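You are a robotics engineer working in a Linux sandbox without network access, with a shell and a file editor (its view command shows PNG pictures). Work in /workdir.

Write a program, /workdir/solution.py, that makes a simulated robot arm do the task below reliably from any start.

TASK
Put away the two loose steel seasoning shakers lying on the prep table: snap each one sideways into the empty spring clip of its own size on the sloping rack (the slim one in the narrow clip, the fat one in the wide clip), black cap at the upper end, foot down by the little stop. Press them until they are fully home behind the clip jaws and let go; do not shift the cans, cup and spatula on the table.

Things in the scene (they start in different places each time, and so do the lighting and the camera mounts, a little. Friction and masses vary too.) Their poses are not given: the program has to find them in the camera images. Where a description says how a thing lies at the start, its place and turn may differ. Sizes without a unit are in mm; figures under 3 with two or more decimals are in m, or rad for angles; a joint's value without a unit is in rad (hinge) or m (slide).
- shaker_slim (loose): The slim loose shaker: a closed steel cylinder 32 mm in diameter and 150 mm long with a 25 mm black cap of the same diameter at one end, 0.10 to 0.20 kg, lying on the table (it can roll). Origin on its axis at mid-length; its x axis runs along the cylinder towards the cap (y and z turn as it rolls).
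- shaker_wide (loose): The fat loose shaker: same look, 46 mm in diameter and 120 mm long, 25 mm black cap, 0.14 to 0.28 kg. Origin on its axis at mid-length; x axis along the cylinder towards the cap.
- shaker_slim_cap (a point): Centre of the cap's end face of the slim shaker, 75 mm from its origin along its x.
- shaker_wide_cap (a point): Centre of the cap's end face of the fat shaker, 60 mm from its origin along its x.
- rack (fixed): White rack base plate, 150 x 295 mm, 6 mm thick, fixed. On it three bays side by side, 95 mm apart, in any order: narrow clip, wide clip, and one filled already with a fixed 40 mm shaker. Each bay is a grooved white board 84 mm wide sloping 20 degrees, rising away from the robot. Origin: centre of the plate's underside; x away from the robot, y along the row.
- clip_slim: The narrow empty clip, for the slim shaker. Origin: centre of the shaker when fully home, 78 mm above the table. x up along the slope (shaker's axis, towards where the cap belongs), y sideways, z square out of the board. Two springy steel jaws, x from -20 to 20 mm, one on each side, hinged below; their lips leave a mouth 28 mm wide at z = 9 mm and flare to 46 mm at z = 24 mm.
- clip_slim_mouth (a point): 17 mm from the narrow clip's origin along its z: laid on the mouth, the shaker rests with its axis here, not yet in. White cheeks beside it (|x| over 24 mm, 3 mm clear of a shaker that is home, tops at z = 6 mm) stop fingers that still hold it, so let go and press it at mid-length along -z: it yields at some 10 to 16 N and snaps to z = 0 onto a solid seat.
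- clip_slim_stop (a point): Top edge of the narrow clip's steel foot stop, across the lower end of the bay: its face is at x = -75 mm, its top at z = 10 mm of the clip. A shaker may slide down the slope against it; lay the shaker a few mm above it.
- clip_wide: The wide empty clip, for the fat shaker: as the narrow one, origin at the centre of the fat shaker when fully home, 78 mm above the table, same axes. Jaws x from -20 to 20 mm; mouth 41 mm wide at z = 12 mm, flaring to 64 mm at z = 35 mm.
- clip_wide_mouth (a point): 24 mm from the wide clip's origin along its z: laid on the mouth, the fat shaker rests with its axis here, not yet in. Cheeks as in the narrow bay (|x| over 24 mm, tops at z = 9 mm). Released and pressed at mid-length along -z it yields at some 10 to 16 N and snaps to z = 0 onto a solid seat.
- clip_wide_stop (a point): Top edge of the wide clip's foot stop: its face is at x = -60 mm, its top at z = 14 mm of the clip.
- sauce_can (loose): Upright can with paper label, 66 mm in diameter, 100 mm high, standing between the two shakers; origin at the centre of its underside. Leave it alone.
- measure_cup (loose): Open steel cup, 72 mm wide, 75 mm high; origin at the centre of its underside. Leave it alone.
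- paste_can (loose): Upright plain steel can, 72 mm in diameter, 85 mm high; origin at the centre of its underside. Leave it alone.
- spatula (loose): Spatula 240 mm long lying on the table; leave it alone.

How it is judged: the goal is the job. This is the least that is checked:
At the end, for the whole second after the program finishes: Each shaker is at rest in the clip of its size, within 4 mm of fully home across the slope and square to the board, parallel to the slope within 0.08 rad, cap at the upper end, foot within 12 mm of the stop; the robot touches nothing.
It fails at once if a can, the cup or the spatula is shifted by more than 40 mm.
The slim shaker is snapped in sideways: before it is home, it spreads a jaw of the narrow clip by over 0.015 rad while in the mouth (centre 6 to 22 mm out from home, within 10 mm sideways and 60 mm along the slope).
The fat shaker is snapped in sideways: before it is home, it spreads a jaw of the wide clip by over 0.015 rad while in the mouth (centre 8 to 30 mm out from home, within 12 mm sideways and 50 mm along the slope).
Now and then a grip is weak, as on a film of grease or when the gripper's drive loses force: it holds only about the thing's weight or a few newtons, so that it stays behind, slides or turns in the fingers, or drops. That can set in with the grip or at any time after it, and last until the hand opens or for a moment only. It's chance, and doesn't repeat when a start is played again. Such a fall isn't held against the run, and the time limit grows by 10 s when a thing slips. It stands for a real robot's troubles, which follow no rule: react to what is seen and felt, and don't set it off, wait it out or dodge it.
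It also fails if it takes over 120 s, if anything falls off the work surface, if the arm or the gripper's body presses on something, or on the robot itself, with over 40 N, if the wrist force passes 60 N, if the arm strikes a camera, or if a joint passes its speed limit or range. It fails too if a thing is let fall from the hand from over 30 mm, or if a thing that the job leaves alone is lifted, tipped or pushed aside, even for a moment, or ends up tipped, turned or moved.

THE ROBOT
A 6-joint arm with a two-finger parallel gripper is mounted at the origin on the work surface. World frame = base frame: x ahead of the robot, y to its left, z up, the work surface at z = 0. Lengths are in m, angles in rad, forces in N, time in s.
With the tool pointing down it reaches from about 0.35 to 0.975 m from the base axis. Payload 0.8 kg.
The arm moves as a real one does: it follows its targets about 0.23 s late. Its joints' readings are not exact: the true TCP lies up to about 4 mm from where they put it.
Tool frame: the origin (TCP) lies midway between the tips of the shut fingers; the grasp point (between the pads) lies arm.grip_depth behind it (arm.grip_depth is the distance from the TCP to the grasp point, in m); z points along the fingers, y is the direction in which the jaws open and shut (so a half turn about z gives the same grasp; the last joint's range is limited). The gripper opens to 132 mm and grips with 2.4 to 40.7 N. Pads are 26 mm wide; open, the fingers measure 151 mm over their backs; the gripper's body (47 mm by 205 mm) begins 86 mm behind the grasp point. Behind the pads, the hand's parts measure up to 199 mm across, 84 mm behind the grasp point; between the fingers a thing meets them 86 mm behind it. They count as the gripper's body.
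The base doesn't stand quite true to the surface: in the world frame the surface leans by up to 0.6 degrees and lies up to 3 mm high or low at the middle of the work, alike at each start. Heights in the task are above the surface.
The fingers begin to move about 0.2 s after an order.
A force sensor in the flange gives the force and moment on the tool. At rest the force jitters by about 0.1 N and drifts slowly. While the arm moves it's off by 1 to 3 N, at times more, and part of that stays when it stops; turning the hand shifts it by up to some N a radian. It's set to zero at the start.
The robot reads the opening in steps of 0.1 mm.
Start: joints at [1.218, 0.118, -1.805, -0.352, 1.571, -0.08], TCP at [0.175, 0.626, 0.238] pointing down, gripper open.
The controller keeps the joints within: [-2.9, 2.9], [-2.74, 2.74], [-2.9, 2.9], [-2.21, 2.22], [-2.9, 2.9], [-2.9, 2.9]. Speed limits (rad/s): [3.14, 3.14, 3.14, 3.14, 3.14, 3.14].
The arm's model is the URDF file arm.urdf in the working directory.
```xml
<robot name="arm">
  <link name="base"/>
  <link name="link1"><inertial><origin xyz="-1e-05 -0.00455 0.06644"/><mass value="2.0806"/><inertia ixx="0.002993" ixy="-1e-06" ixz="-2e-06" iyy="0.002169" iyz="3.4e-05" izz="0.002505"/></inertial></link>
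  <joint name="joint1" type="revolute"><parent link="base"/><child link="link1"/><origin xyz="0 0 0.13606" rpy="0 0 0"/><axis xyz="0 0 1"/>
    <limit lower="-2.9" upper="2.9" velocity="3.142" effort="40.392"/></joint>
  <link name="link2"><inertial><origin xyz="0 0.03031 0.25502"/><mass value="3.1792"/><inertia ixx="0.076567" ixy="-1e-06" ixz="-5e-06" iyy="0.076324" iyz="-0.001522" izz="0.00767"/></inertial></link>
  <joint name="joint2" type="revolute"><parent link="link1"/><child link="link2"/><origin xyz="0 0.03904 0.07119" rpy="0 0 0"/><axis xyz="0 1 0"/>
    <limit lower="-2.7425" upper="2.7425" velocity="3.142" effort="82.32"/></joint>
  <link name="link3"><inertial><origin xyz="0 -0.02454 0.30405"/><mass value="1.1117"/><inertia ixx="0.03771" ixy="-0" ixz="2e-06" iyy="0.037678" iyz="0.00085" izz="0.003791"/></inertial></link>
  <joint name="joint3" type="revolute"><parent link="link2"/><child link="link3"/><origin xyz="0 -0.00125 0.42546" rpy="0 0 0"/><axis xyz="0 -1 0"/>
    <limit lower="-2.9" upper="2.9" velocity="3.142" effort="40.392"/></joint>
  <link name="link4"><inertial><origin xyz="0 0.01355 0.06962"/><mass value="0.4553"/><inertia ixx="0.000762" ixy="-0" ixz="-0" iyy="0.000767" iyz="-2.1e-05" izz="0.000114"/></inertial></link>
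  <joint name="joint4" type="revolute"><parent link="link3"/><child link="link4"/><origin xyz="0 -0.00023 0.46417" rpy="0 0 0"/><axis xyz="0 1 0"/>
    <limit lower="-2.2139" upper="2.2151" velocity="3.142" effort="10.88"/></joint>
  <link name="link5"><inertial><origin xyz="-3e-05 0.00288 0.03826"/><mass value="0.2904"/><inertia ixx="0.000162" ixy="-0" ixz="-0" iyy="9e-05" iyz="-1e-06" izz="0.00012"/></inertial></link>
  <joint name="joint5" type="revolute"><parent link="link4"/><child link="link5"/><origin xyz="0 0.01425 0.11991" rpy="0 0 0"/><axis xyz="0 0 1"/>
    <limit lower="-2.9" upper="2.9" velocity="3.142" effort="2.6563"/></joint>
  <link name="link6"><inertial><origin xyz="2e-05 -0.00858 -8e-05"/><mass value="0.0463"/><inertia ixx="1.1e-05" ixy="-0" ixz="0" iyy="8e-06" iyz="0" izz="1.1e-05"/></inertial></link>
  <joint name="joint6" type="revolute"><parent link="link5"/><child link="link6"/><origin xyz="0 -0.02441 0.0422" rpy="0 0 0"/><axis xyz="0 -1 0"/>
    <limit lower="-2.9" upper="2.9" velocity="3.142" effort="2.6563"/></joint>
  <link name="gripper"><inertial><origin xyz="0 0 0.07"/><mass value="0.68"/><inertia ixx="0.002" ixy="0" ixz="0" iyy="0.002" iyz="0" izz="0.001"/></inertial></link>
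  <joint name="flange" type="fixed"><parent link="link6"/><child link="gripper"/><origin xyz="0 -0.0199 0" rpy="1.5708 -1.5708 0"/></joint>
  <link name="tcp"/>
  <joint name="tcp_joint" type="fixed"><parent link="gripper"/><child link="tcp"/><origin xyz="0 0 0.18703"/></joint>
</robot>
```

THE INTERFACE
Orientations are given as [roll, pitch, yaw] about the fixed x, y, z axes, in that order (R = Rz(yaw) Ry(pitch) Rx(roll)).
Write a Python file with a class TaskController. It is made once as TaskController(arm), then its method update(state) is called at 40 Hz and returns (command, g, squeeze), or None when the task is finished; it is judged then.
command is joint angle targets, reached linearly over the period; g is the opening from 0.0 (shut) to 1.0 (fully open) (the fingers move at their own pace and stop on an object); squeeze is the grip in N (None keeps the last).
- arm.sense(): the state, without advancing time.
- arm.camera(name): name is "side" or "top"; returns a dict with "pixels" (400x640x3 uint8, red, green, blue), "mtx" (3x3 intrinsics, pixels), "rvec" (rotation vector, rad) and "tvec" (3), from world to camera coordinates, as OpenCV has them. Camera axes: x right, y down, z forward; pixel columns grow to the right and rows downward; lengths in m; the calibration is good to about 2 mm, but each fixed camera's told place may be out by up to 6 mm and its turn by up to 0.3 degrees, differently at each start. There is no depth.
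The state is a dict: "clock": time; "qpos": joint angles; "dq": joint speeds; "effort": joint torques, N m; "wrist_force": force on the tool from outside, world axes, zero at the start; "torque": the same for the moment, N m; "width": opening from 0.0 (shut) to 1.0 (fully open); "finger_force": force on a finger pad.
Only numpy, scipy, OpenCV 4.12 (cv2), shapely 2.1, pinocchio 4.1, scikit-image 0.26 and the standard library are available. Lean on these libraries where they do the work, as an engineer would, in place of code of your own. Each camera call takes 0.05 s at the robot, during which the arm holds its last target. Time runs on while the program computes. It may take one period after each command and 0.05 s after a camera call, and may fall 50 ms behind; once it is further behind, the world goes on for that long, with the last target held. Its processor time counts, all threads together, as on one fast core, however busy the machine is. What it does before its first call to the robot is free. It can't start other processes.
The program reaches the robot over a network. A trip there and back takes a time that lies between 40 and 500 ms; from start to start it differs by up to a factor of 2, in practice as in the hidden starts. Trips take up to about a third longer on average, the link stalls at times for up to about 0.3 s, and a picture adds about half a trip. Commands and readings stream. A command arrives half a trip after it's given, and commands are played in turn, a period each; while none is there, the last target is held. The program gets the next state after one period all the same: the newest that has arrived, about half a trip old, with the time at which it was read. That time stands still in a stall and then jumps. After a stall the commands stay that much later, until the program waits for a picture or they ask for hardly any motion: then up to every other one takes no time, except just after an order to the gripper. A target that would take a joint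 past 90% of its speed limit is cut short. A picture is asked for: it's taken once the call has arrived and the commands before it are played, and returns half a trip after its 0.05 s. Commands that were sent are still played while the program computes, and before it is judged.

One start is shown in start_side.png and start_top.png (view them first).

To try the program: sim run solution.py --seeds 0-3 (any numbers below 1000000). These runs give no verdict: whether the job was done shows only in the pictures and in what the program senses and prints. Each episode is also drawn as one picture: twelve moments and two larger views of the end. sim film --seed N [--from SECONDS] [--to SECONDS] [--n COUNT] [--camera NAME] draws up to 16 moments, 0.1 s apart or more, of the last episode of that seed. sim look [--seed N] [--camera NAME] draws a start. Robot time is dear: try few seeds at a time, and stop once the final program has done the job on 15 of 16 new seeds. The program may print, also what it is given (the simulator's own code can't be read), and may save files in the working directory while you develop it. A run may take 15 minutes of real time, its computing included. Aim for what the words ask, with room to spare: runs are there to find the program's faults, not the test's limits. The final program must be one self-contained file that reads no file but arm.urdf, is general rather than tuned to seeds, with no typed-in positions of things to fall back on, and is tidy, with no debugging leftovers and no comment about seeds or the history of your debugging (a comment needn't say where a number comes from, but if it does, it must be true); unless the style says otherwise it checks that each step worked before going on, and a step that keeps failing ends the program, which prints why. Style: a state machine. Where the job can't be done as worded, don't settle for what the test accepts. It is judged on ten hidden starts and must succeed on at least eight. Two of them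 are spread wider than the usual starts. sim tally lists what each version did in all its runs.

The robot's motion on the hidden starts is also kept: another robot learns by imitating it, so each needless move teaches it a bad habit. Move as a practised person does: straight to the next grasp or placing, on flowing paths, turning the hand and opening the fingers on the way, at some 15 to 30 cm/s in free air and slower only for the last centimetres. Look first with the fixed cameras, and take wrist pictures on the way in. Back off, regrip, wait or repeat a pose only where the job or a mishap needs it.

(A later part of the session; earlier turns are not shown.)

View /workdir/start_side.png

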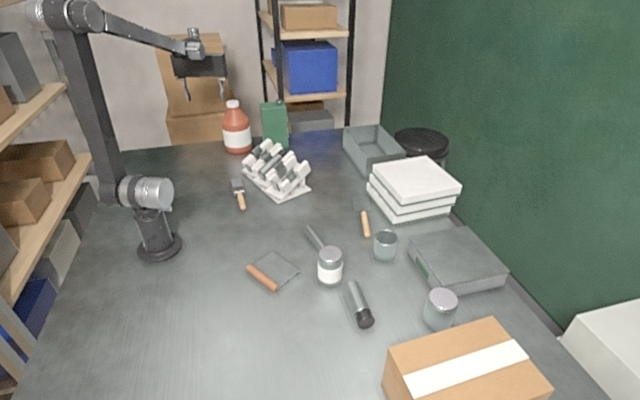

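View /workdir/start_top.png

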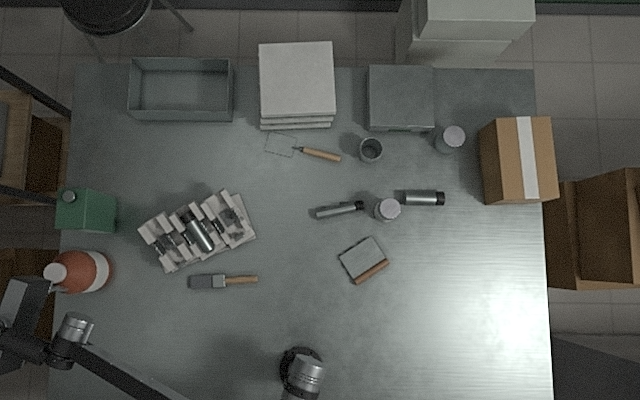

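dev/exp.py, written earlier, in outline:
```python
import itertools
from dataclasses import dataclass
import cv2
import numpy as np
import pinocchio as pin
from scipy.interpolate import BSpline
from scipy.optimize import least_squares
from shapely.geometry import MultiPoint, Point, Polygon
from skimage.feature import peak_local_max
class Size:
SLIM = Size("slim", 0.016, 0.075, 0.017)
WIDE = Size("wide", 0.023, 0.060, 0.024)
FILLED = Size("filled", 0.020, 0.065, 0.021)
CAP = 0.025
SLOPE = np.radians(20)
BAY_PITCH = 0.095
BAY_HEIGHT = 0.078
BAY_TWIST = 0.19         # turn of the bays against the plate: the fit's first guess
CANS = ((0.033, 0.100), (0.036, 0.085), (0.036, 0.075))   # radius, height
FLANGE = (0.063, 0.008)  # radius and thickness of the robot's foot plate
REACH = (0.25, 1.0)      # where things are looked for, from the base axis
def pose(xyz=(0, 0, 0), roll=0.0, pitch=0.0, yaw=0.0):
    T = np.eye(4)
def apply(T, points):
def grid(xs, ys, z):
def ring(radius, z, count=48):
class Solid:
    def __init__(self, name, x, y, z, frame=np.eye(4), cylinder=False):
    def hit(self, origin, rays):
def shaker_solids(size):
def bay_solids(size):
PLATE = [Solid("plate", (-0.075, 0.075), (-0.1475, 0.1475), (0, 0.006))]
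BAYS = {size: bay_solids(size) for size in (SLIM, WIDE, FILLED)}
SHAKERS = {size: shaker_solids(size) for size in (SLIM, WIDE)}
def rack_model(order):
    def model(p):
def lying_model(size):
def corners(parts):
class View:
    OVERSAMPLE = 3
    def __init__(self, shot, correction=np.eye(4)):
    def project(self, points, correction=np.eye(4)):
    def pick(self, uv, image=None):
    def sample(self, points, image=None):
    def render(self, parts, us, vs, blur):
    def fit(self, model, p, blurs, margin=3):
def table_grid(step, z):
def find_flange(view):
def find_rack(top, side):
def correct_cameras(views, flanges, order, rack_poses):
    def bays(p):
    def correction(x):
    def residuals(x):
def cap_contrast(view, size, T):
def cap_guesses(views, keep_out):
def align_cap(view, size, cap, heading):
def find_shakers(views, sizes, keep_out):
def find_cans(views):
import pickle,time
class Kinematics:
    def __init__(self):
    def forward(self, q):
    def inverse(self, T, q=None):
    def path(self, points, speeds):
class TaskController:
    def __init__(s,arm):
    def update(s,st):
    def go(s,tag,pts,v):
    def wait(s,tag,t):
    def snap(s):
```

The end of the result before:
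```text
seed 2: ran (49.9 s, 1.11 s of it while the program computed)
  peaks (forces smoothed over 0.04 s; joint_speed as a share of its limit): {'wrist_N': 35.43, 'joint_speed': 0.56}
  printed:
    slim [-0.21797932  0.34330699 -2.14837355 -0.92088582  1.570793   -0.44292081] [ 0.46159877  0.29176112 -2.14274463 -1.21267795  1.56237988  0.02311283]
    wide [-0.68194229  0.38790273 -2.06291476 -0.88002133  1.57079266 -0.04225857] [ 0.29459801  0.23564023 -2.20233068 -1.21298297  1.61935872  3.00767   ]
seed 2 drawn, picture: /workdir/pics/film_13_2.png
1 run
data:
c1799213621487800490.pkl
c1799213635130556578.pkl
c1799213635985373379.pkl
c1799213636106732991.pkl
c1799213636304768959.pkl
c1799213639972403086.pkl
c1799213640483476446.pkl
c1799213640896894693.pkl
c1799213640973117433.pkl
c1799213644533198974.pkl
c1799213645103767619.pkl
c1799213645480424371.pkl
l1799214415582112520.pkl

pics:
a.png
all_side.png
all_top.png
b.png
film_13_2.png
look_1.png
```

View /workdir/pics/film_13_2.png

```bash
cd /workdir; cat > dev/lg.py <<'E'
import pickle,glob,sys,numpy as np
sys.path.insert(0,'dev')
from exp import *
np.set_printoptions(precision=1,suppress=True,linewidth=220,floatmode='fixed')
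log,pics,info=pickle.load(open(sorted(glob.glob('data/l*.pkl'))[int(sys.argv[1])],'rb'));K=Kinematics()
n=0;last='';names=list(info['f'])
for i,(tag,q,g,st) in enumerate(log):
    if tag=='reach' and last not in('reach',''): n=1
    ref=info['f'][names[n]] if tag in('reach','settle','grip') else info['clips'][names[n]]
    I=np.linalg.inv(ref);A=K.forward(st['qpos']);B=K.forward(q)
    if i%int(sys.argv[2])==0: print('%-7s %5.2f'%(tag,st['clock']),(I@B)[:3,3]*1e3,(I@A)[:3,3]*1e3,'dq',(q-st['qpos'])*1e3,'F',I[:3,:3]@st['wrist_force'],'M',A[:3,:3].T@st['torque']*100,'%.0f %.1f %.1f'%(g*132,st['width']*132,st['finger_force']))
    last=tag
E
python dev/lg.py -1 9
```

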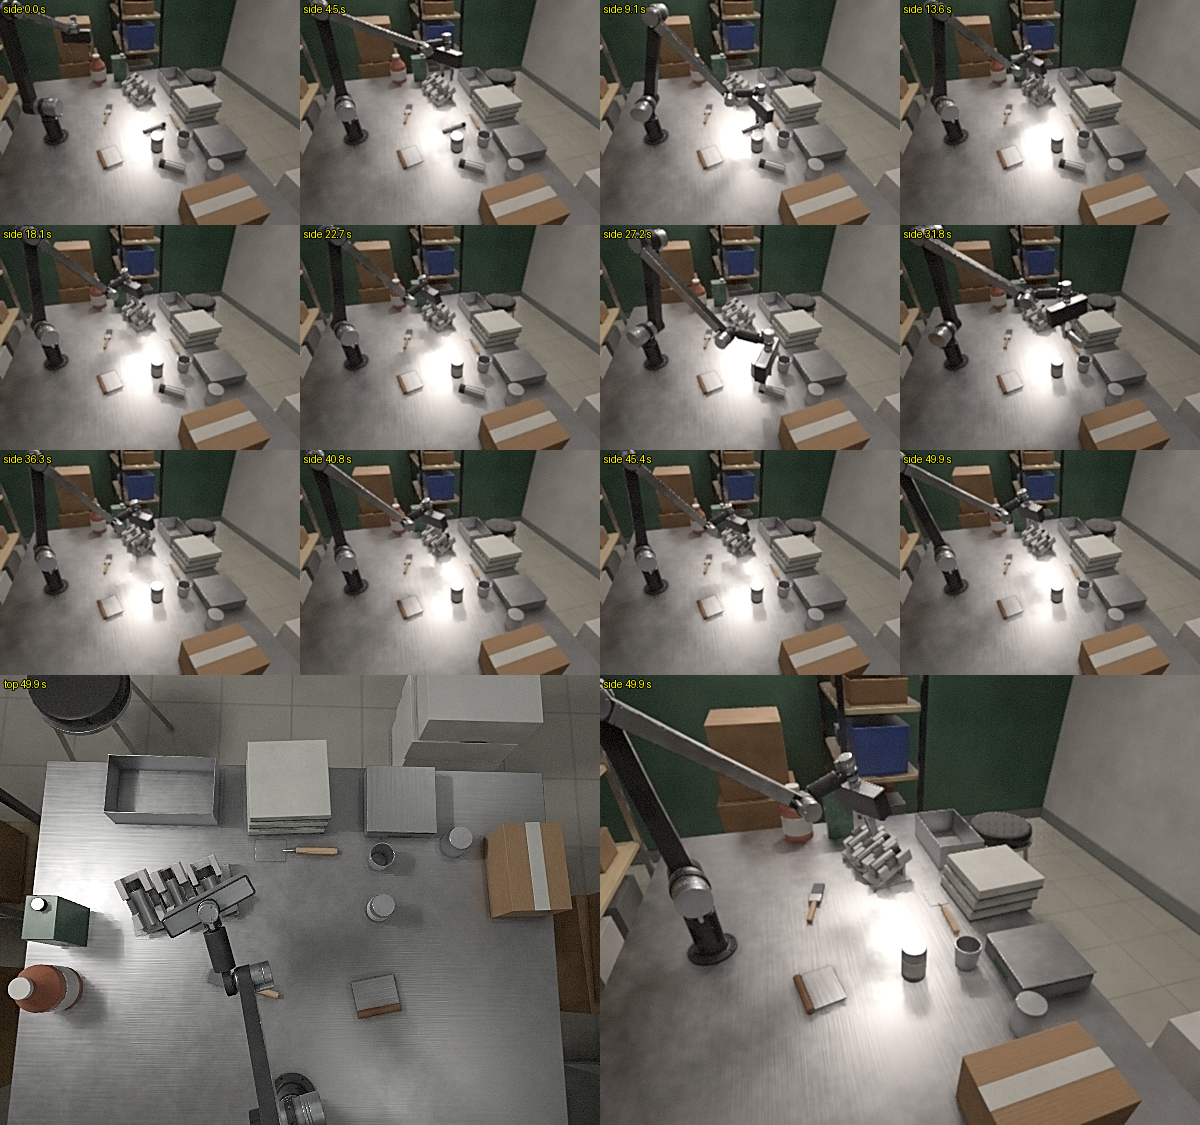

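```text
reach    0.00 [-201.2  772.3  214.5] [-203.9  773.9  214.6] dq [-4.9 -0.4 -0.7 -0.4 -0.0 -1.2] F [0.0 0.0 0.0] M [ 0.1 -0.0 -0.1] 68 131.9 0.0
reach    1.98 [-177.4  756.7  213.4] [-204.0  773.8  214.4] dq [-49.1  -3.7  -6.7  -4.4  -0.3 -12.4] F [-0.2 -0.1 -0.4] M [0.5 0.3 0.3] 68 131.9 0.0
reach    2.20 [-140.9  729.6  211.7] [-203.7  773.7  214.4] dq [-117.5   -8.7  -16.8  -10.5   -5.8  -28.0] F [-1.6  0.7 -0.2] M [13.9 -1.0 -0.2] 68 129.6 0.0
reach    2.42 [-91.2 685.8 209.0] [-179.4  759.9  214.5] dq [-181.9  -16.0  -32.0  -19.8    4.7  -45.4] F [-0.5  1.0  0.2] M [0.3 0.1 0.9] 68 87.8 0.0
reach    2.65 [-45.8 636.2 205.8] [-145.8  734.8  210.8] dq [-220.1  -19.7  -36.2  -24.3   -2.6  -55.3] F [-0.3  0.5 -0.6] M [ 0.1 -0.1  0.4] 68 68.3 0.0
reach    2.88 [ -5.9 582.4 202.3] [-98.5 694.4 208.5] dq [-228.8  -19.2  -38.4  -26.3   -4.1  -58.0] F [-0.9  0.5 -0.4] M [0.6 1.3 0.5] 68 68.0 0.0
reach    3.10 [ 27.9 524.8 198.3] [-52.4 646.1 205.5] dq [-230.5  -18.1  -39.4  -28.4   -3.7  -58.5] F [-0.1  0.4 -0.5] M [0.0 1.0 0.6] 68 68.0 0.0
reach    3.33 [ 55.4 464.4 193.9] [-11.4 592.9 202.2] dq [-230.9  -16.6  -40.2  -30.5   -3.7  -58.7] F [-0.2 -1.0  0.3] M [-0.3  1.2  0.9] 68 68.0 0.0
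reach    3.53 [ 76.1 401.8 188.9] [ 21.2 540.2 198.7] dq [-238.9  -15.3  -42.3  -34.1   -3.7  -60.7] F [1.0 0.0 0.3] M [-0.8  0.7  0.7] 68 68.0 0.0
reach    3.77 [ 90.1 338.0 183.2] [ 52.2 475.7 194.1] dq [-230.5  -12.7  -42.1  -36.3   -3.7  -58.6] F [-1.4  0.9  0.4] M [-0.9  0.8  0.7] 68 68.0 0.0
reach    4.00 [ 97.2 273.9 176.7] [ 74.2 413.4 189.3] dq [-229.5   -9.9  -43.3  -40.1   -3.7  -58.3] F [0.2 0.6 0.0] M [-0.1  1.0  1.7] 68 68.0 0.0
reach    4.22 [ 97.6 210.5 169.0] [ 89.4 349.6 183.7] dq [-227.5   -6.3  -44.8  -45.0   -3.7  -57.9] F [-0.6 -0.0  0.1] M [-1.1  0.7  0.7] 68 68.0 0.0
reach    4.45 [ 91.7 148.8 159.9] [ 97.8 285.4 177.4] dq [-224.7   -1.5  -46.7  -51.5   -3.6  -57.1] F [-0.7  0.4 -0.0] M [-0.2  0.6  1.3] 68 68.0 0.0
reach    4.67 [ 80.1  89.9 148.4] [ 99.4 224.0 170.4] dq [-223.7    5.9  -50.1  -62.1   -3.6  -56.9] F [-0.4 -0.2  1.2] M [-0.7  0.6  2.3] 68 68.0 0.0
reach    4.90 [ 64.0  35.8 132.4] [ 94.7 159.5 162.7] dq [-211.5   20.8  -54.2  -78.3   -3.5  -53.8] F [-1.4 -0.6 -0.2] M [-1.3  1.3  1.9] 68 68.0 0.0
reach    5.11 [ 48.9  -3.1 100.7] [ 85.5 104.1 155.9] dq [-188.5   63.8  -69.3 -130.1   -3.2  -48.0] F [-1.1 -1.7 -0.8] M [-1.5  0.4  1.6] 68 68.0 0.0
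reach    5.35 [47.3 -2.5 55.4] [ 69.3  44.0 140.1] dq [ -86.6  125.8  -79.4 -198.9    0.6  -22.4] F [-1.4 -0.1 -0.1] M [-1.3 -0.4  3.4] 68 68.0 0.0
reach    5.57 [44.4 -1.2 22.0] [ 52.9  -3.5 112.3] dq [  -6.7  147.7  -72.8 -211.5   10.9   -6.2] F [-2.4 -0.9  0.6] M [-7.9 -2.4  2.5] 68 68.0 0.0
reach    5.80 [42.5 -0.3  0.5] [49.3 -7.2 68.5] dq [   4.5  120.1  -48.3 -161.9    2.8   -3.3] F [-1.3 -0.9  0.1] M [-0.3  0.5  2.8] 68 68.0 0.0
reach    6.03 [42.0  0.0 -9.0] [46.2 -7.9 33.8] dq [  7.5  79.0 -26.8 -99.6   4.2  -2.5] F [-1.4 -0.5  0.7] M [-1.4 -0.3  2.3] 68 68.0 0.0
settle   6.24 [42.0  0.0 -9.0] [43.5 -6.3  9.3] dq [  7.5  33.9 -10.9 -40.2   2.5  -1.3] F [-1.9 -0.9  0.0] M [ 0.2 -0.5  2.1] 68 68.0 0.0
settle   6.47 [42.0  0.0 -9.0] [41.7 -3.4 -5.1] dq [ 5.0  7.3 -2.5 -8.8  1.1 -0.5] F [-1.6 -0.5  0.3] M [-1.0  1.3  2.6] 68 68.0 0.0
settle   6.68 [42.0  0.0 -9.0] [42.2 -0.8 -8.1] dq [ 1.0  1.4 -0.8 -1.3  0.3 -0.2] F [-1.7 -0.6 -0.1] M [-0.7  0.7  2.1] 68 68.0 0.0
settle   6.92 [42.0  0.0 -9.0] [42.2  0.1 -8.8] dq [-0.4  0.2 -0.3 -0.2  0.1 -0.0] F [-1.2 -0.9  0.6] M [-0.2 -0.1  1.9] 68 68.0 0.0
grip     7.14 [42.0  0.0 -9.0] [42.2  0.2 -8.9] dq [-0.5  0.0 -0.1  0.1 -0.0 -0.0] F [-1.3 -0.8  0.5] M [-0.5 -0.0  2.6] 0 68.0 0.0
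grip     7.38 [42.0  0.0 -9.0] [42.1  0.2 -9.0] dq [-0.4  0.0 -0.1 -0.0  0.1  0.0] F [-1.7 -0.7  0.3] M [-1.0 -0.6  2.4] 0 68.0 0.0
grip     7.60 [42.0  0.0 -9.0] [42.1  0.3 -9.0] dq [-0.5  0.0  0.0  0.1  0.0  0.0] F [-1.8 -0.5  0.5] M [-1.2 -0.8  2.0] 0 52.1 0.0
grip     7.82 [42.0  0.0 -9.0] [41.9 -0.2 -9.0] dq [-0.6 -0.0  0.0  0.1  2.4  1.5] F [-1.3 -0.6  0.5] M [-0.3 -1.0  2.7] 0 31.3 39.8
grip     8.05 [42.0  0.0 -9.0] [41.9 -0.3 -9.0] dq [-0.4  0.0 -0.0  0.1  2.3  1.4] F [-1.5 -0.8  0.4] M [ 0.3 -0.5  2.1] 0 31.3 39.8
grip     8.28 [42.0  0.0 -9.0] [41.9 -0.3 -9.0] dq [-0.4 -0.0 -0.1  0.1  2.3  1.5] F [-1.6 -1.0  0.4] M [ 0.4 -1.6  2.8] 0 31.3 39.8
grip     8.50 [42.0  0.0 -9.0] [41.9 -0.2 -9.0] dq [-0.4 -0.0  0.0  0.1  2.2  1.5] F [-1.4 -0.7  0.2] M [ 0.4 -1.2  2.5] 0 31.3 39.8
carry    8.72 [-132.3 -382.5  -12.5] [-137.8 -382.2  -25.3] dq [ -0.5 -29.1   5.5  34.8   2.3   1.4] F [-1.4 -0.4  0.9] M [-0.2 -1.0  2.3] 0 31.3 39.8
carry    8.95 [-117.3 -384.6   20.8] [-137.9 -382.2  -25.4] dq [ -0.4 -98.3  27.9 126.3   2.2   1.5] F [-1.4 -0.4  0.8] M [ 0.1 -1.3  2.0] 0 31.3 39.8
carry    9.18 [-100.6 -386.0   61.3] [-139.0 -377.8  -18.5] dq [   0.6 -152.4   61.9  197.2   -6.4   -2.2] F [-2.4 -0.2 -2.2] M [-0.5  4.6  2.7] 0 31.3 39.8
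carry    9.38 [ -74.5 -370.6  103.6] [-126.8 -379.8    8.5] dq [  31.8 -174.2   78.5  223.0   -5.9   19.0] F [-2.6 -0.3 -0.6] M [0.1 5.9 3.7] 0 31.3 39.8
carry    9.62 [ -37.7 -323.0  118.5] [-109.7 -381.6   48.9] dq [ 126.3 -137.3   49.1  108.3   -7.2   83.9] F [-2.6 -0.8 -0.4] M [-1.5  6.2  2.3] 0 31.3 39.8
carry    9.85 [  -5.7 -265.2  119.0] [ -86.4 -373.5   89.9] dq [211.9 -77.1   5.9 -32.0   3.0 139.9] F [-1.9 -1.1 -0.8] M [-0.5  7.1  3.3] 0 31.3 39.8
carry   10.06 [  19.0 -202.7  115.2] [ -52.7 -335.7  109.6] dq [ 246.8  -34.2  -23.2 -121.8    1.4  171.4] F [-1.3 -1.1  1.0] M [-0.7  3.5  2.8] 0 31.3 39.8
carry   10.29 [  36.1 -137.8  111.4] [ -13.1 -279.3  117.1] dq [ 249.2   -7.9  -43.8 -164.4   -7.5  173.9] F [-2.0 -1.9 -1.0] M [ 0.7 -2.2  2.8] 0 31.3 39.8
carry   10.53 [ 46.2 -72.8 107.4] [  15.4 -215.3  115.2] dq [ 241.6   10.7  -47.7 -182.5   -9.9  168.2] F [-1.8 -0.3 -1.4] M [ 2.6 -7.7  2.8] 0 31.3 39.8
carry   10.74 [ 49.4 -12.2  96.7] [  33.7 -153.3  112.3] dq [ 233.0   45.3  -45.1 -209.4   -9.8  162.2] F [-1.4 -0.6 -1.0] M [  3.3 -11.5   2.4] 0 31.3 39.8
carry   10.97 [49.1  0.0 55.3] [ 47.9 -85.3 112.2] dq [ 139.1  144.8  -22.6 -231.1   -8.4   98.3] F [-1.1 -0.2  0.1] M [  1.3 -16.4   2.7] 0 31.3 39.8
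carry   11.19 [48.3  0.0 29.0] [ 53.1 -20.5 102.2] dq [  35.4  178.0    0.2 -191.5  -10.5   36.2] F [-1.9  0.6  1.1] M [  7.4 -21.9   1.5] 0 31.3 39.8
hover   11.43 [48.0 -0.0 20.0] [52.0  1.6 67.4] dq [  -0.7  114.0    7.0 -105.5   -6.3    6.1] F [-1.1 -0.1 -0.6] M [ -1.5 -21.6   1.9] 0 31.3 39.8
hover   11.65 [48.0 -0.0 20.0] [48.1  4.0 37.5] dq [ -4.6  43.9   6.4 -37.6  -4.8   3.2] F [-1.9 -0.9 -0.6] M [ -0.6 -21.7   2.0] 0 31.3 39.8
hover   11.88 [48.0 -0.0 20.0] [44.8  3.5 22.2] dq [-4.6  9.2  6.1 -7.8 -2.3  1.0] F [-1.7 -0.5 -0.5] M [  0.0 -24.5   2.4] 0 31.3 39.8
hover   12.08 [48.0 -0.0 20.0] [47.1  2.2 20.5] dq [-3.1  2.0  1.6 -1.2 -0.9  0.4] F [-1.9 -0.3 -0.7] M [  0.4 -22.3   3.3] 0 31.3 39.8
hover   12.32 [48.0 -0.0 20.0] [47.9  0.3 20.1] dq [-0.4  0.4  0.3 -0.2 -0.3  0.1] F [-2.1 -0.4 -0.8] M [ -1.3 -24.1   1.5] 0 31.3 39.8
lay     13.32 [48.0  0.0 18.9] [48.0 -0.2 20.0] dq [ 0.3  2.7  0.6 -2.1 -0.1 -0.1] F [-2.2 -0.5 -0.6] M [ -0.7 -24.2   2.1] 0 31.3 39.8
lay     13.54 [48.1  0.0 16.7] [48.0 -0.2 20.0] dq [ 0.3  8.5  1.8 -6.7 -0.1 -0.2] F [-2.3 -0.2 -0.5] M [ -0.8 -24.0   2.7] 0 31.3 39.8
lay     13.78 [48.1  0.0 14.5] [47.6 -0.2 18.6] dq [ 0.2 11.5  3.0 -9.3  0.1 -0.2] F [-1.9 -0.5 -1.0] M [ -0.0 -23.8   2.2] 0 31.3 39.8
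lay     14.01 [48.1  0.0 12.2] [48.4 -0.2 17.2] dq [ 0.1 12.4  2.1 -9.7  0.2 -0.2] F [-2.4 -0.5 -0.6] M [ -0.5 -23.8   2.4] 0 31.3 39.8
lay     14.23 [48.1  0.0 10.0] [48.2 -0.2 14.9] dq [ 0.2 12.6  2.5 -9.9  0.3 -0.3] F [-1.8 -0.3 -0.5] M [ -0.8 -23.6   0.9] 0 31.3 39.8
lay     14.46 [48.1  0.0  7.7] [48.1 -0.3 12.6] dq [  0.2  12.5   2.6 -10.0   0.4  -0.3] F [-1.7 -0.1 -0.5] M [ -0.6 -24.1   1.9] 0 31.3 39.8
lay     14.68 [48.1  0.0  5.5] [48.3 -0.7 10.4] dq [ 0.2 12.6  2.5 -9.9  2.4 -0.2] F [-1.8 -0.6 -0.6] M [ -3.3 -23.3   2.0] 0 31.3 39.8
lay     14.91 [48.0  0.0  3.2] [48.2 -1.9  8.1] dq [ 0.1 12.6  2.6 -9.9  7.8 -0.3] F [-2.1 -0.3 -0.3] M [ -3.6 -23.8   1.8] 0 31.3 39.8
laid    15.13 [48.0  0.0  2.2] [49.1 -2.6  6.6] dq [ 3.5 10.4  1.5 -6.6  1.0 -7.9] F [-3.9 -0.3  4.3] M [ -3.5 -77.4  13.6] 0 31.3 39.8
laid    15.34 [48.0  0.0  2.2] [49.2 -2.5  6.4] dq [ 3.1  9.0  2.6 -0.9  2.0 -5.3] F [-11.8  -1.7  17.7] M [ -10.1 -258.8   12.0] 0 31.3 47.4
laid    15.58 [48.0  0.0  2.2] [49.3 -2.5  6.4] dq [ 2.7  8.4  3.2  2.2  3.0 -3.7] F [-15.2  -2.2  23.4] M [ -13.0 -336.6    7.7] 0 31.3 50.7
open    15.79 [48.0  0.0  2.2] [49.4 -2.5  6.4] dq [ 2.7  8.3  3.3  2.6  3.2 -3.6] F [-15.8  -2.4  24.2] M [ -14.9 -345.9    7.0] 48 31.3 51.0
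open    16.02 [48.0  0.0  2.2] [49.3 -2.5  6.3] dq [ 2.7  8.3  3.4  2.6  3.1 -3.5] F [-15.8  -2.7  24.5] M [ -14.6 -347.7    7.4] 48 31.3 51.1
open    16.26 [48.0  0.0  2.2] [50.2 -5.8  6.7] dq [ 3.6  7.9  2.7  4.8 14.7 23.1] F [-14.9  -4.3  21.3] M [ -33.7 -300.4  -29.3] 48 38.3 10.4
open    16.48 [48.0  0.0  2.2] [ 50.3 -10.6   6.6] dq [12.6  8.6  3.6  4.9  9.6 31.1] F [-20.7  -5.7  31.2] M [  -6.9 -435.3  -56.3] 48 47.9 15.3
open    16.71 [48.0  0.0  2.2] [ 50.3 -10.6   6.8] dq [ 9.6  8.7  3.5  5.0 18.2 29.8] F [-20.1  -5.6  29.6] M [ -36.8 -417.0  -52.1] 48 47.9 14.5
rise    16.79 [48.5  0.0 15.0] [ 50.2 -10.6   6.6] dq [ 13.0 -24.1  -2.1  31.9   9.2  30.5] F [-20.5  -5.8  30.3] M [  -6.4 -424.5  -54.4] 48 47.9 15.0
rise    17.17 [48.3  0.0 37.5] [ 50.3 -10.6   6.6] dq [ 12.9 -81.7 -12.6  79.3  10.3  30.4] F [-20.6  -5.3  30.2] M [ -10.6 -417.3  -52.5] 48 47.9 14.9
shift   17.38 [46.0  0.0 45.0] [ 49.8 -10.7   7.0] dq [  12.8 -100.7  -23.2   80.5   11.2   14.4] F [-3.5 -1.6  3.2] M [-25.6 -65.9  -5.6] 0 47.9 1.3
shift   17.60 [25.2  0.0 44.9] [53.6  1.4 25.5] dq [  0.7 -83.8 -76.3  14.0  -4.1   1.8] F [-0.3 -0.9  0.7] M [  0.3 -16.8   1.9] 0 48.1 0.0
shift   17.82 [ 4.2  0.0 45.0] [50.7 -0.6 41.5] dq [   0.1  -64.1 -115.6  -46.3    7.3    2.1] F [-0.8 -0.9  0.2] M [ -4.0 -18.1   2.6] 0 48.1 0.0
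shut    18.06 [ 2.0 -0.0 45.0] [34.7  1.3 43.9] dq [  0.4 -40.4 -83.4 -45.5  -3.1   1.5] F [-1.2 -0.4  0.7] M [ -1.9 -19.9   1.4] 0 15.7 0.0
shut    18.28 [ 2.0 -0.0 45.0] [14.7  0.6 44.6] dq [  0.3 -15.3 -32.3 -18.5  -2.1   0.6] F [-1.0 -0.2  0.5] M [ -1.5 -21.9   1.0] 0 0.4 0.0
shut    18.50 [ 2.0 -0.0 45.0] [ 4.5  0.4 45.0] dq [-0.3 -2.8 -6.4 -3.8 -0.9  0.1] F [-1.1  0.3  0.1] M [ -0.7 -20.0   1.4] 0 0.4 0.0
shut    18.73 [ 2.0 -0.0 45.0] [ 2.5  0.2 45.1] dq [-0.3 -0.4 -1.1 -0.5 -0.2  0.0] F [-1.0 -0.3  0.2] M [ -1.4 -19.1   1.7] 0 0.4 0.0
press   18.96 [ 2.0  0.0 44.9] [ 2.1  0.2 45.0] dq [-0.2  0.3 -0.1 -0.5 -0.1  0.0] F [-0.9 -0.0  0.5] M [ -0.1 -18.8   1.9] 0 0.4 0.0
press   20.07 [ 2.1  0.0 42.9] [ 2.0  0.1 45.0] dq [-0.2  6.1  1.1 -5.1  0.1 -0.0] F [-1.1 -0.3  0.1] M [ -0.7 -18.9   1.9] 0 0.4 0.0
press   20.30 [ 2.2  0.0 40.2] [ 2.1  0.1 45.1] dq [ -0.3  13.9   2.4 -10.8   0.2  -0.1] F [-1.5 -0.3  0.4] M [ -0.9 -19.4   2.6] 0 0.4 0.0
press   20.52 [ 2.3  0.0 37.5] [ 3.2  0.1 45.8] dq [ -0.4  21.4   3.5 -12.8   0.4  -0.1] F [-1.8 -0.3  0.2] M [ -0.1 -19.4   2.2] 0 0.4 0.0
press   20.75 [ 2.3  0.0 34.8] [ 1.8  0.1 41.6] dq [ -0.4  19.6   4.7 -13.6   0.3  -0.2] F [-1.3 -0.0  0.7] M [ -1.5 -18.9   2.5] 0 0.4 0.0
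press   20.98 [ 2.4  0.0 32.1] [ 0.3  0.1 37.1] dq [ -0.5  17.1   6.0 -13.6   0.2  -0.2] F [-1.2 -0.6  0.6] M [ -0.7 -18.6   1.4] 0 0.4 0.0
press   21.20 [ 2.4  0.0 29.4] [-0.7  0.1 33.8] dq [ -0.5  16.8   7.3 -13.9   0.3  -0.3] F [-1.9 -0.2  1.0] M [ -1.0 -19.4   2.4] 0 0.4 0.0
press   21.42 [ 2.4  0.0 26.7] [ 1.5  0.2 32.3] dq [ -0.6  17.1   4.4 -13.8   0.4  -0.4] F [-2.2 -0.3  2.4] M [ -2.0 -42.9   2.5] 0 0.4 1.1
press   21.65 [ 2.4  0.0 24.0] [ 3.2 -0.3 31.1] dq [ -1.6  18.6   3.2 -11.5   5.3  -2.3] F [-5.2 -0.4  7.8] M [ -4.4 -85.9   3.3] 0 0.4 3.3
press   21.87 [ 2.4  0.0 21.3] [ 4.5 -0.7 29.2] dq [ -1.5  18.9   1.9 -10.3   6.9  -1.5] F [-1.7 -1.0  4.5] M [ -2.7 -28.9   2.8] 0 0.4 1.2
press   22.10 [ 2.3  0.0 18.6] [ 5.3 -0.8 26.4] dq [ -0.5  17.7  -0.0 -10.9   4.7  -0.7] F [-0.8 -0.6  4.1] M [-2.2 -1.7  1.7] 0 0.4 1.4
press   22.32 [ 2.2  0.0 15.9] [ 1.2 -0.5 20.5] dq [  0.6  15.5   2.5 -18.4   0.5  -0.0] F [-1.0 -0.9  1.3] M [ -1.0 -19.3   2.4] 0 0.4 0.0
press   22.54 [ 2.1  0.0 13.2] [ 0.3  1.5 17.6] dq [  0.1  15.8   4.4 -16.7  -7.2   0.1] F [-2.0 -0.9  0.5] M [  0.3 -23.2   1.9] 0 0.4 0.0
press   22.77 [ 2.0  0.0 10.7] [ 1.3 -0.0 16.2] dq [ -0.1  16.6   4.7 -12.6   0.2  -0.8] F [-3.2 -0.5  4.6] M [ -4.3 -53.6   2.6] 0 0.4 1.8
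pressed 22.99 [ 2.0  0.0 10.0] [ 3.6 -1.6 15.3] dq [-0.4 12.4  1.6 -5.8  8.0  0.9] F [-5.1 -0.8  9.0] M [ -7.6 -79.7   1.4] 0 0.4 4.7
pressed 23.22 [ 2.0  0.0 10.0] [ 7.0 -0.7 15.5] dq [-0.3  7.3 -2.0  5.6  4.2 -0.9] F [-0.3 -0.5  6.4] M [ -2.0 -13.6   6.1] 0 0.4 1.2
pressed 23.45 [ 2.0  0.0 10.0] [ 8.4 -0.7 15.2] dq [-0.4  4.6 -4.5  8.2  4.4 -0.5] F [-3.5 -0.9 12.1] M [ -1.6 -67.8   3.5] 0 0.4 5.5
reach   23.68 [ 428.7 -547.0   68.1] [ 426.2 -551.8   72.4] dq [-0.2 -4.6 -6.2 16.7  1.2 -0.1] F [2.6 3.6 8.3] M [ -3.2 -29.8   2.2] 82 0.4 4.2
reach   23.89 [ 423.2 -538.2   94.1] [ 425.2 -551.5   72.5] dq [-14.9 -77.5  -9.0  91.9   5.6  -1.1] F [2.2 5.4 9.2] M [ -0.9 -44.3   4.3] 82 0.4 4.8
reach   24.12 [ 381.3 -510.0  127.9] [ 425.4 -549.5   71.5] dq [ -97.5 -165.3    7.1  212.0    7.6    3.7] F [-0.6  0.3  3.8] M [-1.1  2.7  0.5] 82 7.4 0.2
reach   24.35 [ 326.6 -474.7  145.4] [ 422.2 -541.3   90.9] dq [-189.4 -144.2   36.6  238.0   -7.1  -10.0] F [1.1 2.0 0.8] M [  3.2 -13.4   1.8] 82 51.4 0.0
reach   24.57 [ 273.1 -434.8  155.2] [ 392.1 -516.3  114.7] dq [-237.0  -82.4   64.7  210.6   -6.8  -13.6] F [ 0.5  1.8 -0.2] M [  3.3 -19.0   2.4] 82 81.1 0.0
reach   24.80 [ 223.0 -390.0  161.1] [ 341.6 -483.6  134.6] dq [-248.9  -34.8   73.7  175.4   -4.5  -14.6] F [ 1.1  0.8 -0.9] M [  0.6 -15.6   2.6] 82 82.0 0.0
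reach   25.02 [ 177.3 -340.5  164.4] [ 288.8 -445.5  146.0] dq [-251.3   -6.9   77.7  151.6   -4.1  -14.9] F [ 1.7  0.6 -1.0] M [ -0.1 -13.6   2.0] 82 82.0 0.0
reach   25.25 [ 137.0 -286.4  166.1] [ 238.0 -402.1  152.8] dq [-250.7   10.3   79.2  135.3   -4.1  -14.9] F [ 0.4  1.7 -1.1] M [ -0.9 -11.2   2.8] 82 82.0 0.0
reach   25.48 [ 103.2 -228.4  166.2] [ 191.3 -354.0  158.9] dq [-249.1   24.4   78.0  122.8   -4.0  -14.9] F [1.8 2.5 0.3] M [-0.5 -8.5  2.6] 82 82.0 0.0
reach   25.69 [  76.2 -167.7  163.9] [ 150.8 -303.4  163.7] dq [-250.3   37.2   74.8  111.6   -4.0  -15.0] F [1.1 1.5 1.8] M [-0.5 -7.1  2.7] 82 82.0 0.0
reach   25.93 [  56.1 -106.1  157.7] [ 113.9 -244.6  164.3] dq [-240.9   47.4   66.7   90.5   -4.1  -14.5] F [ 0.8  1.3 -0.3] M [-1.0 -6.2  3.0] 82 82.0 0.0
reach   26.15 [ 42.5 -46.8 143.7] [  85.0 -184.8  162.6] dq [-230.3   64.5   53.8   57.4   -4.0  -13.8] F [ 2.0  1.7 -0.8] M [ 0.3 -2.0  3.2] 82 82.0 0.0
reach   26.38 [ 35.3  -2.4 110.5] [  62.9 -123.7  157.3] dq [-196.5  101.1   22.1  -20.9   -4.1  -11.8] F [ 1.5  1.5 -0.1] M [-0.7 -0.5  2.1] 82 82.0 0.0
reach   26.60 [35.9  0.3 62.9] [ 47.2 -63.4 145.4] dq [-102.0  142.2  -32.7 -144.3   -1.2   -6.2] F [2.0 1.4 0.0] M [-0.2 -0.2  2.9] 82 82.0 0.0
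reach   26.82 [38.8  0.1 26.7] [ 36.4  -7.9 118.7] dq [ -15.2  147.7  -62.1 -200.3    5.8   -2.0] F [1.9 3.1 1.1] M [-4.5  0.1  3.3] 82 82.0 0.0
reach   27.05 [41.1  0.0  2.6] [31.8  1.8 78.9] dq [   0.7  121.2  -56.4 -169.6    4.3   -2.4] F [ 2.2  1.8 -0.5] M [-5.5  0.1  2.4] 82 82.0 0.0
reach   27.27 [ 42.0   0.0 -10.2] [33.2  5.1 42.1] dq [   7.7   86.1  -36.2 -115.1   -0.4   -2.1] F [ 2.1  1.4 -0.4] M [-0.4  0.8  2.8] 82 82.0 0.0
settle  27.50 [ 42.0  -0.0 -11.0] [36.6  4.9 12.7] dq [  8.3  38.8 -16.3 -49.4  -2.5  -1.2] F [1.6 1.5 0.2] M [-1.0  0.3  2.2] 82 82.0 0.0
settle  27.71 [ 42.0  -0.0 -11.0] [40.4  3.9 -4.4] dq [  5.6  11.0  -4.5 -14.2   1.7  -0.5] F [1.7 1.8 0.4] M [0.1 1.3 3.1] 82 82.0 0.0
settle  27.94 [ 42.0  -0.0 -11.0] [41.3  0.8 -9.6] dq [ 1.0  1.9 -1.2 -1.9  0.5 -0.2] F [2.1 1.9 0.1] M [-0.8  1.3  2.4] 82 82.0 0.0
settle  28.18 [ 42.0  -0.0 -11.0] [ 41.7  -0.2 -10.6] dq [-0.4  0.4 -0.4 -0.1  0.3 -0.0] F [1.6 1.8 0.2] M [-0.6  1.3  2.4] 82 82.0 0.0
grip    28.36 [ 42.0  -0.0 -11.0] [ 41.9  -0.2 -10.8] dq [-0.5  0.2 -0.1 -0.0  0.2 -0.1] F [1.9 2.1 0.2] M [0.1 1.2 2.5] 0 82.0 0.0
grip    28.62 [ 42.0  -0.0 -11.0] [ 42.0  -0.3 -11.0] dq [-0.4  0.0 -0.0 -0.0  0.0 -0.0] F [1.6 1.8 0.1] M [-0.5  0.9  2.2] 0 82.0 0.0
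grip    28.85 [ 42.0  -0.0 -11.0] [ 42.0  -0.3 -11.0] dq [-0.5  0.0 -0.0  0.0  0.1 -0.0] F [1.5 1.9 0.6] M [-0.4  1.5  2.0] 0 75.0 0.0
grip    29.06 [ 42.0  -0.0 -11.0] [ 42.0   0.2 -11.0] dq [-0.4 -0.1 -0.1  0.1  2.1 -0.5] F [ 1.4  2.4 -0.4] M [-5.3  7.4  4.3] 0 45.3 39.9
grip    29.30 [ 42.0  -0.0 -11.0] [ 42.0  -0.2 -11.0] dq [-0.5  0.0 -0.0 -0.0  0.3  0.1] F [1.7 2.6 0.4] M [-3.6 -2.5  2.2] 0 45.3 39.9
grip    29.52 [ 42.0  -0.0 -11.0] [ 42.0  -0.2 -11.0] dq [-0.5  0.0 -0.0 -0.0  0.4  0.1] F [2.1 2.6 0.5] M [-3.8 -2.5  2.7] 0 45.3 39.9
grip    29.74 [ 42.0  -0.0 -11.0] [ 42.0  -0.2 -11.0] dq [-0.5  0.0 -0.0 -0.0  0.2  0.1] F [2.1 2.3 0.5] M [-4.0 -3.2  1.8] 0 45.3 39.9
carry   29.96 [-284.0 -507.3   41.5] [-286.7 -506.9   34.1] dq [ -0.3 -15.3   2.9  18.2   0.0   0.2] F [-3.1  0.5  1.7] M [-3.4 -4.3  2.4] 0 45.3 39.9
carry   30.19 [-271.2 -509.9   73.0] [-286.7 -506.9   34.1] dq [ -0.3 -76.0  22.2  98.2   0.0   0.2] F [-3.1  0.7  1.6] M [-2.6 -3.5  2.8] 0 45.3 39.9
carry   30.43 [-255.8 -512.3  111.9] [-287.7 -503.1   35.9] dq [  -0.5 -135.5   53.5  175.1   -0.6   -0.1] F [-2.8  0.4 -0.9] M [-1.0  2.5  2.3] 0 45.3 39.9
carry   30.65 [-229.4 -505.1  153.3] [-278.5 -503.1   61.2] dq [  19.6 -158.2   74.7  208.5    0.2   62.9] F [-3.9  0.7 -0.9] M [ 0.3 -3.9  2.1] 0 45.3 39.9
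carry   30.88 [-180.6 -472.9  164.5] [-263.9 -505.5   97.9] dq [ 102.2 -142.8   45.0  133.5    4.7  322.4] F [-3.7  0.5 -1.5] M [ 0.4 -6.4  2.8] 0 45.3 39.9
carry   31.10 [-132.1 -431.2  161.5] [-238.9 -501.3  137.6] dq [ 182.4 -102.9   -1.2   24.0   11.6  563.8] F [-4.0 -0.3 -0.9] M [-5.0 -3.7  2.0] 0 45.3 39.9
carry   31.32 [ -87.6 -382.9  153.5] [-194.6 -474.3  154.2] dq [216.0 -71.7 -28.9 -47.7  11.4 671.4] F [-3.5 -0.9 -0.8] M [-1.8 -9.1  2.7] 0 45.3 39.9
carry   31.55 [ -48.5 -329.2  143.9] [-141.8 -438.5  159.2] dq [228.3 -53.4 -53.4 -86.4   9.1 712.3] F [-4.5  0.6 -1.3] M [-2.9 -7.6  1.6] 0 45.3 39.9
carry   31.77 [ -15.7 -271.1  134.5] [ -95.0 -389.7  151.8] dq [ 232.2  -42.8  -60.8 -107.6    0.4  728.9] F [-3.3  0.2 -1.1] M [ -6.5 -11.5   1.9] 0 45.3 39.9
carry   32.00 [  10.7 -209.7  126.4] [ -55.0 -336.8  142.9] dq [ 233.9  -35.3  -64.1 -119.1    0.2  734.7] F [-3.5  2.0 -1.7] M [-9.5 -9.1  1.2] 0 45.3 39.9
carry   32.21 [  30.2 -146.4  119.6] [ -23.5 -283.8  134.4] dq [ 241.6  -29.0  -66.9 -130.7    0.5  758.2] F [-3.0  2.6 -1.7] M [-14.0  -5.2   0.4] 0 45.3 39.9
carry   32.45 [ 42.8 -83.1 113.1] [   6.3 -218.7  125.7] dq [ 230.8  -16.9  -64.0 -135.5    0.1  723.4] F [-2.6  3.1 -1.7] M [-15.6   1.6   0.0] 0 45.3 39.9
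carry   32.67 [ 48.7 -22.7 103.4] [  26.9 -155.9  118.8] dq [ 222.6    6.1  -61.3 -152.3    0.0  696.5] F [-2.1  2.7 -1.6] M [-14.3   8.7   1.6] 0 45.3 39.9
carry   32.90 [49.3 -0.2 66.6] [ 39.8 -98.7 113.3] dq [ 165.5  100.5  -45.5 -212.6    1.2  541.4] F [-3.4  2.6 -2.1] M [-9.6 14.7 -1.3] 0 45.3 39.9
carry   33.12 [48.4 -0.1 37.3] [ 47.2 -50.0 109.2] dq [  85.5  175.4  -14.4 -217.1    4.8  259.6] F [-3.2  2.1 -1.6] M [-0.9 27.1  0.9] 0 45.3 39.9
carry   33.34 [48.0  0.0 25.0] [52.5  2.8 88.5] dq [  11.7  159.6    4.3 -157.7  -32.2  132.7] F [-0.6  6.7 -1.1] M [-54.8  12.2  16.8] 0 45.4 39.9
hover   33.57 [48.0  0.0 25.0] [50.3  0.8 55.7] dq [  3.7  78.6   5.3 -72.9  -8.5 113.9] F [-2.1  3.1 -1.5] M [-4.4 23.4 -0.6] 0 45.3 39.9
hover   33.80 [48.0  0.0 25.0] [46.4  1.3 32.0] dq [ -1.2  21.2   5.3 -19.4   0.1 109.3] F [-1.7  2.7 -1.3] M [-0.2 26.7 -1.9] 0 45.3 39.9
hover   34.02 [48.0  0.0 25.0] [45.3  1.2 25.2] dq [ -1.2   4.2   4.8  -3.6  -0.2 107.4] F [-1.8  2.6 -0.8] M [-3.4 28.6 -1.5] 0 45.3 39.9
hover   34.25 [48.0  0.0 25.0] [46.7  1.0 24.6] dq [ -1.2   0.7   2.2  -0.5  -0.5 107.3] F [-1.6  2.4 -1.3] M [-2.9 24.2 -1.3] 0 45.3 39.9
lay     35.34 [48.0 -0.0 24.2] [48.0 -0.1 25.0] dq [  0.2   2.1   0.4  -1.8   0.2 108.2] F [-2.0  2.7 -1.5] M [-2.0 24.3 -1.4] 0 45.3 39.9
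lay     35.57 [48.1 -0.0 21.9] [48.0 -0.1 25.0] dq [  0.4   8.2   1.5  -6.8   0.1 108.4] F [-2.2  2.9 -1.6] M [-1.1 24.1 -1.8] 0 45.3 39.9
lay     35.79 [48.1 -0.0 19.7] [47.7 -0.2 24.0] dq [  0.6  12.1   2.6 -10.1   0.1 108.6] F [-1.4  2.8 -1.2] M [-1.6 25.7 -0.7] 0 45.3 39.9
lay     36.02 [48.1 -0.0 17.5] [48.5 -0.3 22.5] dq [  0.8  13.1   1.8 -10.5  -0.2 108.7] F [-1.5  3.0 -1.2] M [-2.6 23.9 -1.0] 0 45.3 39.9
lay     36.24 [48.1 -0.0 15.2] [48.1 -0.4 20.2] dq [  1.0  13.4   2.3 -11.1  -0.1 109.0] F [-1.7  2.9 -1.3] M [-1.9 25.7 -1.4] 0 45.3 39.9
lay     36.47 [48.1 -0.0 13.0] [48.2  0.2 18.0] dq [  0.4  13.5   2.3 -11.0  -1.1 108.8] F [-2.1  2.9 -0.9] M [-5.9 25.8 -0.6] 0 45.3 39.9
lay     36.70 [48.1 -0.0 10.7] [48.3  1.4 15.8] dq [ -2.2  13.5   2.3 -10.6   1.0 108.4] F [-1.8  2.5  0.3] M [-2.6 38.1  1.8] 0 45.3 39.9
laid    36.91 [48.1 -0.0  9.7] [49.2  1.1 14.7] dq [ -1.8  11.7   1.3  -7.5   0.5 103.9] F [-3.9  2.8  4.4] M [-14.6  92.0  19.2] 0 45.4 40.0
laid    37.14 [48.1 -0.0  9.7] [50.3  0.7 13.4] dq [ -1.6   6.4  -0.7  -1.1   0.9 102.3] F [-4.5  3.8  8.1] M [-22.6 129.7  31.7] 0 45.4 40.0
laid    37.35 [48.1 -0.0  9.7] [51.0  0.7 12.7] dq [ -1.8   3.7  -1.9   2.1   0.8 101.7] F [-4.6  4.2  9.4] M [-23.4 136.4  32.8] 0 45.4 40.0
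open    37.59 [48.1 -0.0  9.7] [51.1  0.7 12.6] dq [ -1.8   3.0  -2.1   2.9   0.8 101.6] F [-4.8  3.6  9.2] M [-24.5 136.9  34.2] 62 45.4 40.0
open    37.82 [48.1 -0.0  9.7] [51.1  0.7 12.5] dq [ -1.8   2.9  -2.2   3.0   0.8 101.5] F [-4.4  3.8  9.1] M [-23.1 132.2  34.9] 62 45.4 40.0
open    38.04 [48.1 -0.0  9.7] [51.1  0.7 12.5] dq [ -1.8   2.8  -2.2   3.0   0.7 101.7] F [-4.6  3.7  9.2] M [-23.2 130.9  33.4] 62 45.4 40.0
open    38.27 [48.1 -0.0  9.7] [50.3  0.1 10.7] dq [  1.5  -0.3  -2.6   2.2  -5.7 125.0] F [-1.7  2.6  0.5] M [-3.1 19.2 -7.1] 62 59.6 0.0
open    38.48 [48.1 -0.0  9.7] [50.5 -0.9 11.0] dq [  1.7  -0.2  -2.9   2.8  -2.0 111.3] F [-1.1  3.0  0.1] M [-3.8 17.7 -1.5] 62 62.0 0.0
rise    38.72 [48.7 -0.1 25.0] [50.3 -0.7 10.8] dq [ -0.7 -40.7  -8.7  36.6   0.6 108.8] F [-1.1  2.7  0.7] M [ 0.5 18.9 -1.3] 62 62.0 0.0
rise    38.94 [48.6 -0.1 47.5] [49.8 -0.6 10.5] dq [  -2.6 -100.7  -16.8   86.9    1.0  106.4] F [-0.7  2.5  0.6] M [-0.1 19.1 -1.6] 62 62.0 0.0
shift   39.17 [47.5 -0.0 59.0] [48.5 -0.5  9.7] dq [  -3.8 -131.9  -22.3  107.2    1.2  105.2] F [-1.0  2.9 -0.1] M [ 0.8 17.7 -2.2] 0 62.0 0.0
shift   39.38 [30.2 -0.1 59.0] [48.4 -0.6 23.5] dq [  -7.4 -117.7  -59.3   55.9    3.0  100.6] F [-0.8  2.6  0.7] M [-0.5 18.5 -2.8] 0 62.0 0.0
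shift   39.60 [ 7.7 -0.1 59.0] [49.0 -0.2 45.4] dq [ -12.2  -90.1 -106.5  -15.1    4.2   94.9] F [-1.5  3.1  0.8] M [ 1.0 19.4 -1.8] 0 62.0 0.0
shut    39.84 [ 2.0  0.0 59.0] [45.7  0.2 57.3] dq [ -12.3  -62.1 -108.8  -44.6    3.9   93.2] F [-0.9  3.0  0.3] M [-0.2 17.7 -1.5] 0 56.4 0.0
shut    40.06 [ 2.0  0.0 59.0] [28.9 -0.0 58.2] dq [ -7.6 -37.2 -68.4 -33.5   2.6  93.3] F [-1.0  2.9  0.7] M [-0.0 19.5 -1.4] 0 14.4 0.0
shut    40.29 [ 2.0  0.0 59.0] [ 9.2 -0.0 58.6] dq [ -2.2 -10.3 -19.0 -10.4   0.9  93.3] F [-1.0  3.0  0.1] M [-0.1 22.4 -1.0] 0 0.4 0.0
shut    40.50 [ 2.0  0.0 59.0] [ 3.6 -0.0 59.1] dq [-0.4 -1.8 -3.9 -2.1  0.1 93.2] F [-1.1  3.1  0.3] M [-0.1 20.0 -1.9] 0 0.4 0.0
shut    40.74 [ 2.0  0.0 59.0] [ 2.3 -0.0 59.1] dq [-0.0 -0.2 -0.7 -0.3 -0.0 93.3] F [-0.9  2.9  0.5] M [ 0.7 20.3 -1.7] 0 0.4 0.0
press   41.92 [ 2.1 -0.0 57.6] [ 2.0 -0.0 59.0] dq [ 0.2  4.1  0.5 -3.5  0.0 93.4] F [-0.8  3.1  0.3] M [ 0.4 19.6 -1.6] 0 0.4 0.0
press   42.15 [ 2.2 -0.0 54.9] [ 2.1 -0.0 59.1] dq [  0.4  12.3   1.6 -10.3  -0.2  93.6] F [-0.9  2.9  0.1] M [ 0.4 19.6 -1.5] 0 0.4 0.0
press   42.38 [ 2.3 -0.1 52.3] [ 2.8 -0.1 59.6] dq [  0.7  20.3   2.6 -14.1  -0.3  94.0] F [-0.7  2.6  0.4] M [-0.4 20.3 -0.8] 0 0.4 0.0
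press   42.60 [ 2.4 -0.1 49.6] [ 2.1 -0.1 56.5] dq [  0.9  20.7   3.7 -15.3  -0.4  94.2] F [-0.8  2.7  0.6] M [-0.9 20.4 -1.0] 0 0.4 0.0
press   42.83 [ 2.5 -0.1 46.9] [ 1.1 -0.2 52.4] dq [  1.3  18.5   4.5 -15.3  -0.5  94.5] F [-0.7  3.0  0.8] M [-0.5 19.5 -1.5] 0 0.4 0.0
press   43.04 [ 2.6 -0.1 44.2] [ 0.4 -0.3 49.1] dq [  1.6  17.9   5.4 -15.5  -0.5  94.8] F [-1.0  2.7  1.2] M [-0.6 19.9 -1.1] 0 0.4 0.0
press   43.27 [ 2.6 -0.1 41.5] [ 0.0 -0.4 46.3] dq [  1.8  18.1   6.4 -14.9  -0.5  95.1] F [-1.9  3.0  2.7] M [-4.8 39.7 -1.5] 0 0.4 1.1
press   43.49 [ 2.6 -0.1 38.8] [ 2.1 -0.7 45.1] dq [  1.3  19.2   3.9 -14.2   1.3  93.8] F [-4.4  3.3  7.7] M [-11.6  93.0  -0.2] 0 0.4 3.4
press   43.73 [ 2.6 -0.1 36.1] [ 4.1 -0.7 43.5] dq [  1.3  19.3   1.8 -12.1   0.1  94.1] F [-4.1  3.3  8.2] M [-12.3  81.9  -0.8] 0 0.4 3.6
press   43.80 [ 2.6 -0.1 33.4] [ 4.7 -0.7 43.0] dq [  1.5  24.8   1.9 -16.3  -0.2  94.3] F [-3.7  3.3  8.0] M [-12.0  78.5  -1.1] 0 0.4 3.7
press   44.17 [ 2.5 -0.1 30.7] [ 6.4 -0.4 40.2] dq [  0.7  21.8  -0.4 -12.0  -0.9  94.7] F [-3.0  2.9  7.3] M [-8.1 57.5 -1.1] 0 0.4 3.5
press   44.39 [ 2.5 -0.1 28.0] [ 6.8  0.2 38.7] dq [  0.3  25.0  -0.5 -14.6  -2.3  94.9] F [-2.3  3.5  7.1] M [-9.5 45.0 -1.4] 0 0.4 3.1
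press   44.62 [ 2.4 -0.1 25.3] [ 6.9  0.7 36.0] dq [  0.1  24.9  -1.1 -16.1  -4.0  95.9] F [-0.5  3.1  5.4] M [-0.6 12.1 -1.7] 0 0.4 2.2
press   44.85 [ 2.3 -0.0 22.6] [ 2.4 -0.3 29.7] dq [  0.7  21.8   1.7 -22.7   0.7  99.0] F [-1.0  3.0  0.8] M [ 1.1 19.0 -1.5] 0 0.4 0.0
press   45.06 [ 2.2 -0.0 19.9] [ 2.5 -0.3 27.7] dq [  0.8  23.2   2.5 -21.4   0.5  98.2] F [-0.7  2.6  0.4] M [ 1.1 17.6 -1.5] 0 0.4 0.0
press   45.29 [ 2.0 -0.0 17.6] [ 2.1 -0.3 25.0] dq [  1.0  22.3   3.3 -19.3   0.3  97.8] F [-0.8  3.2  0.6] M [-0.1 18.2 -1.4] 0 0.4 0.0
pressed 45.49 [ 2.0 -0.0 17.0] [ 1.5 -0.8 22.9] dq [  1.1  17.9   4.1 -13.4   2.2  94.2] F [-3.8  3.0  5.2] M [-7.2 70.1  0.5] 0 0.4 2.5
pressed 45.75 [ 2.0 -0.0 17.0] [ 4.3 -1.6 22.1] dq [ 1.9 10.7  0.6 -1.8  1.8 96.6] F [-3.3  2.9  7.5] M [-3.2 59.0 -2.4] 0 0.4 3.9
pressed 45.96 [ 2.0 -0.0 17.0] [ 5.5 -2.0 21.5] dq [ 2.3  6.7 -0.3  6.0  1.5 95.7] F [-5.3  3.4 13.3] M [-14.1 107.9  -2.4] 0 0.4 6.5
leave   46.20 [ 2.3 -0.1 19.2] [ 6.2 -2.0 21.5] dq [ 1.8 -1.1 -1.4 14.7  1.8 95.3] F [-5.6  3.0 14.3] M [-15.2 114.2  -1.2] 0 0.4 7.0
leave   46.42 [ 5.0 -0.5 48.3] [ 6.2 -2.0 21.5] dq [ -1.3 -84.9  -6.8  93.6   2.9  92.1] F [-5.8  3.0 14.7] M [-15.8 118.7  -1.0] 0 0.4 7.1
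leave   46.64 [ 4.5 -0.4 93.0] [ 6.2 -2.0 21.5] dq [  -6.2 -214.3  -14.9  215.1    4.6   87.4] F [-6.0  3.3 14.5] M [-16.0 119.3  -2.0] 0 0.4 7.2
leave   46.88 [  2.2  -0.0 115.9] [ 3.7 -1.6 23.0] dq [  -7.8 -270.3  -19.2  252.1    3.4   85.3] F [-0.4  2.3  0.6] M [ 4.6 14.8 -1.1] 0 0.4 0.1
end     47.10 [  2.0  -0.0 117.0] [ 6.8 -0.9 52.8] dq [  -6.2 -188.4  -16.9  170.0    1.0   85.5] F [-1.7  3.6 -1.1] M [-0.6 22.1 -1.6] 0 0.4 0.0
end     47.31 [  2.0  -0.0 117.0] [ 9.0 -0.2 91.4] dq [ -4.0 -82.3 -13.0  73.9   0.1  85.5] F [-0.7  2.8 -0.2] M [ 0.8 19.6 -1.1] 0 0.4 0.0
```

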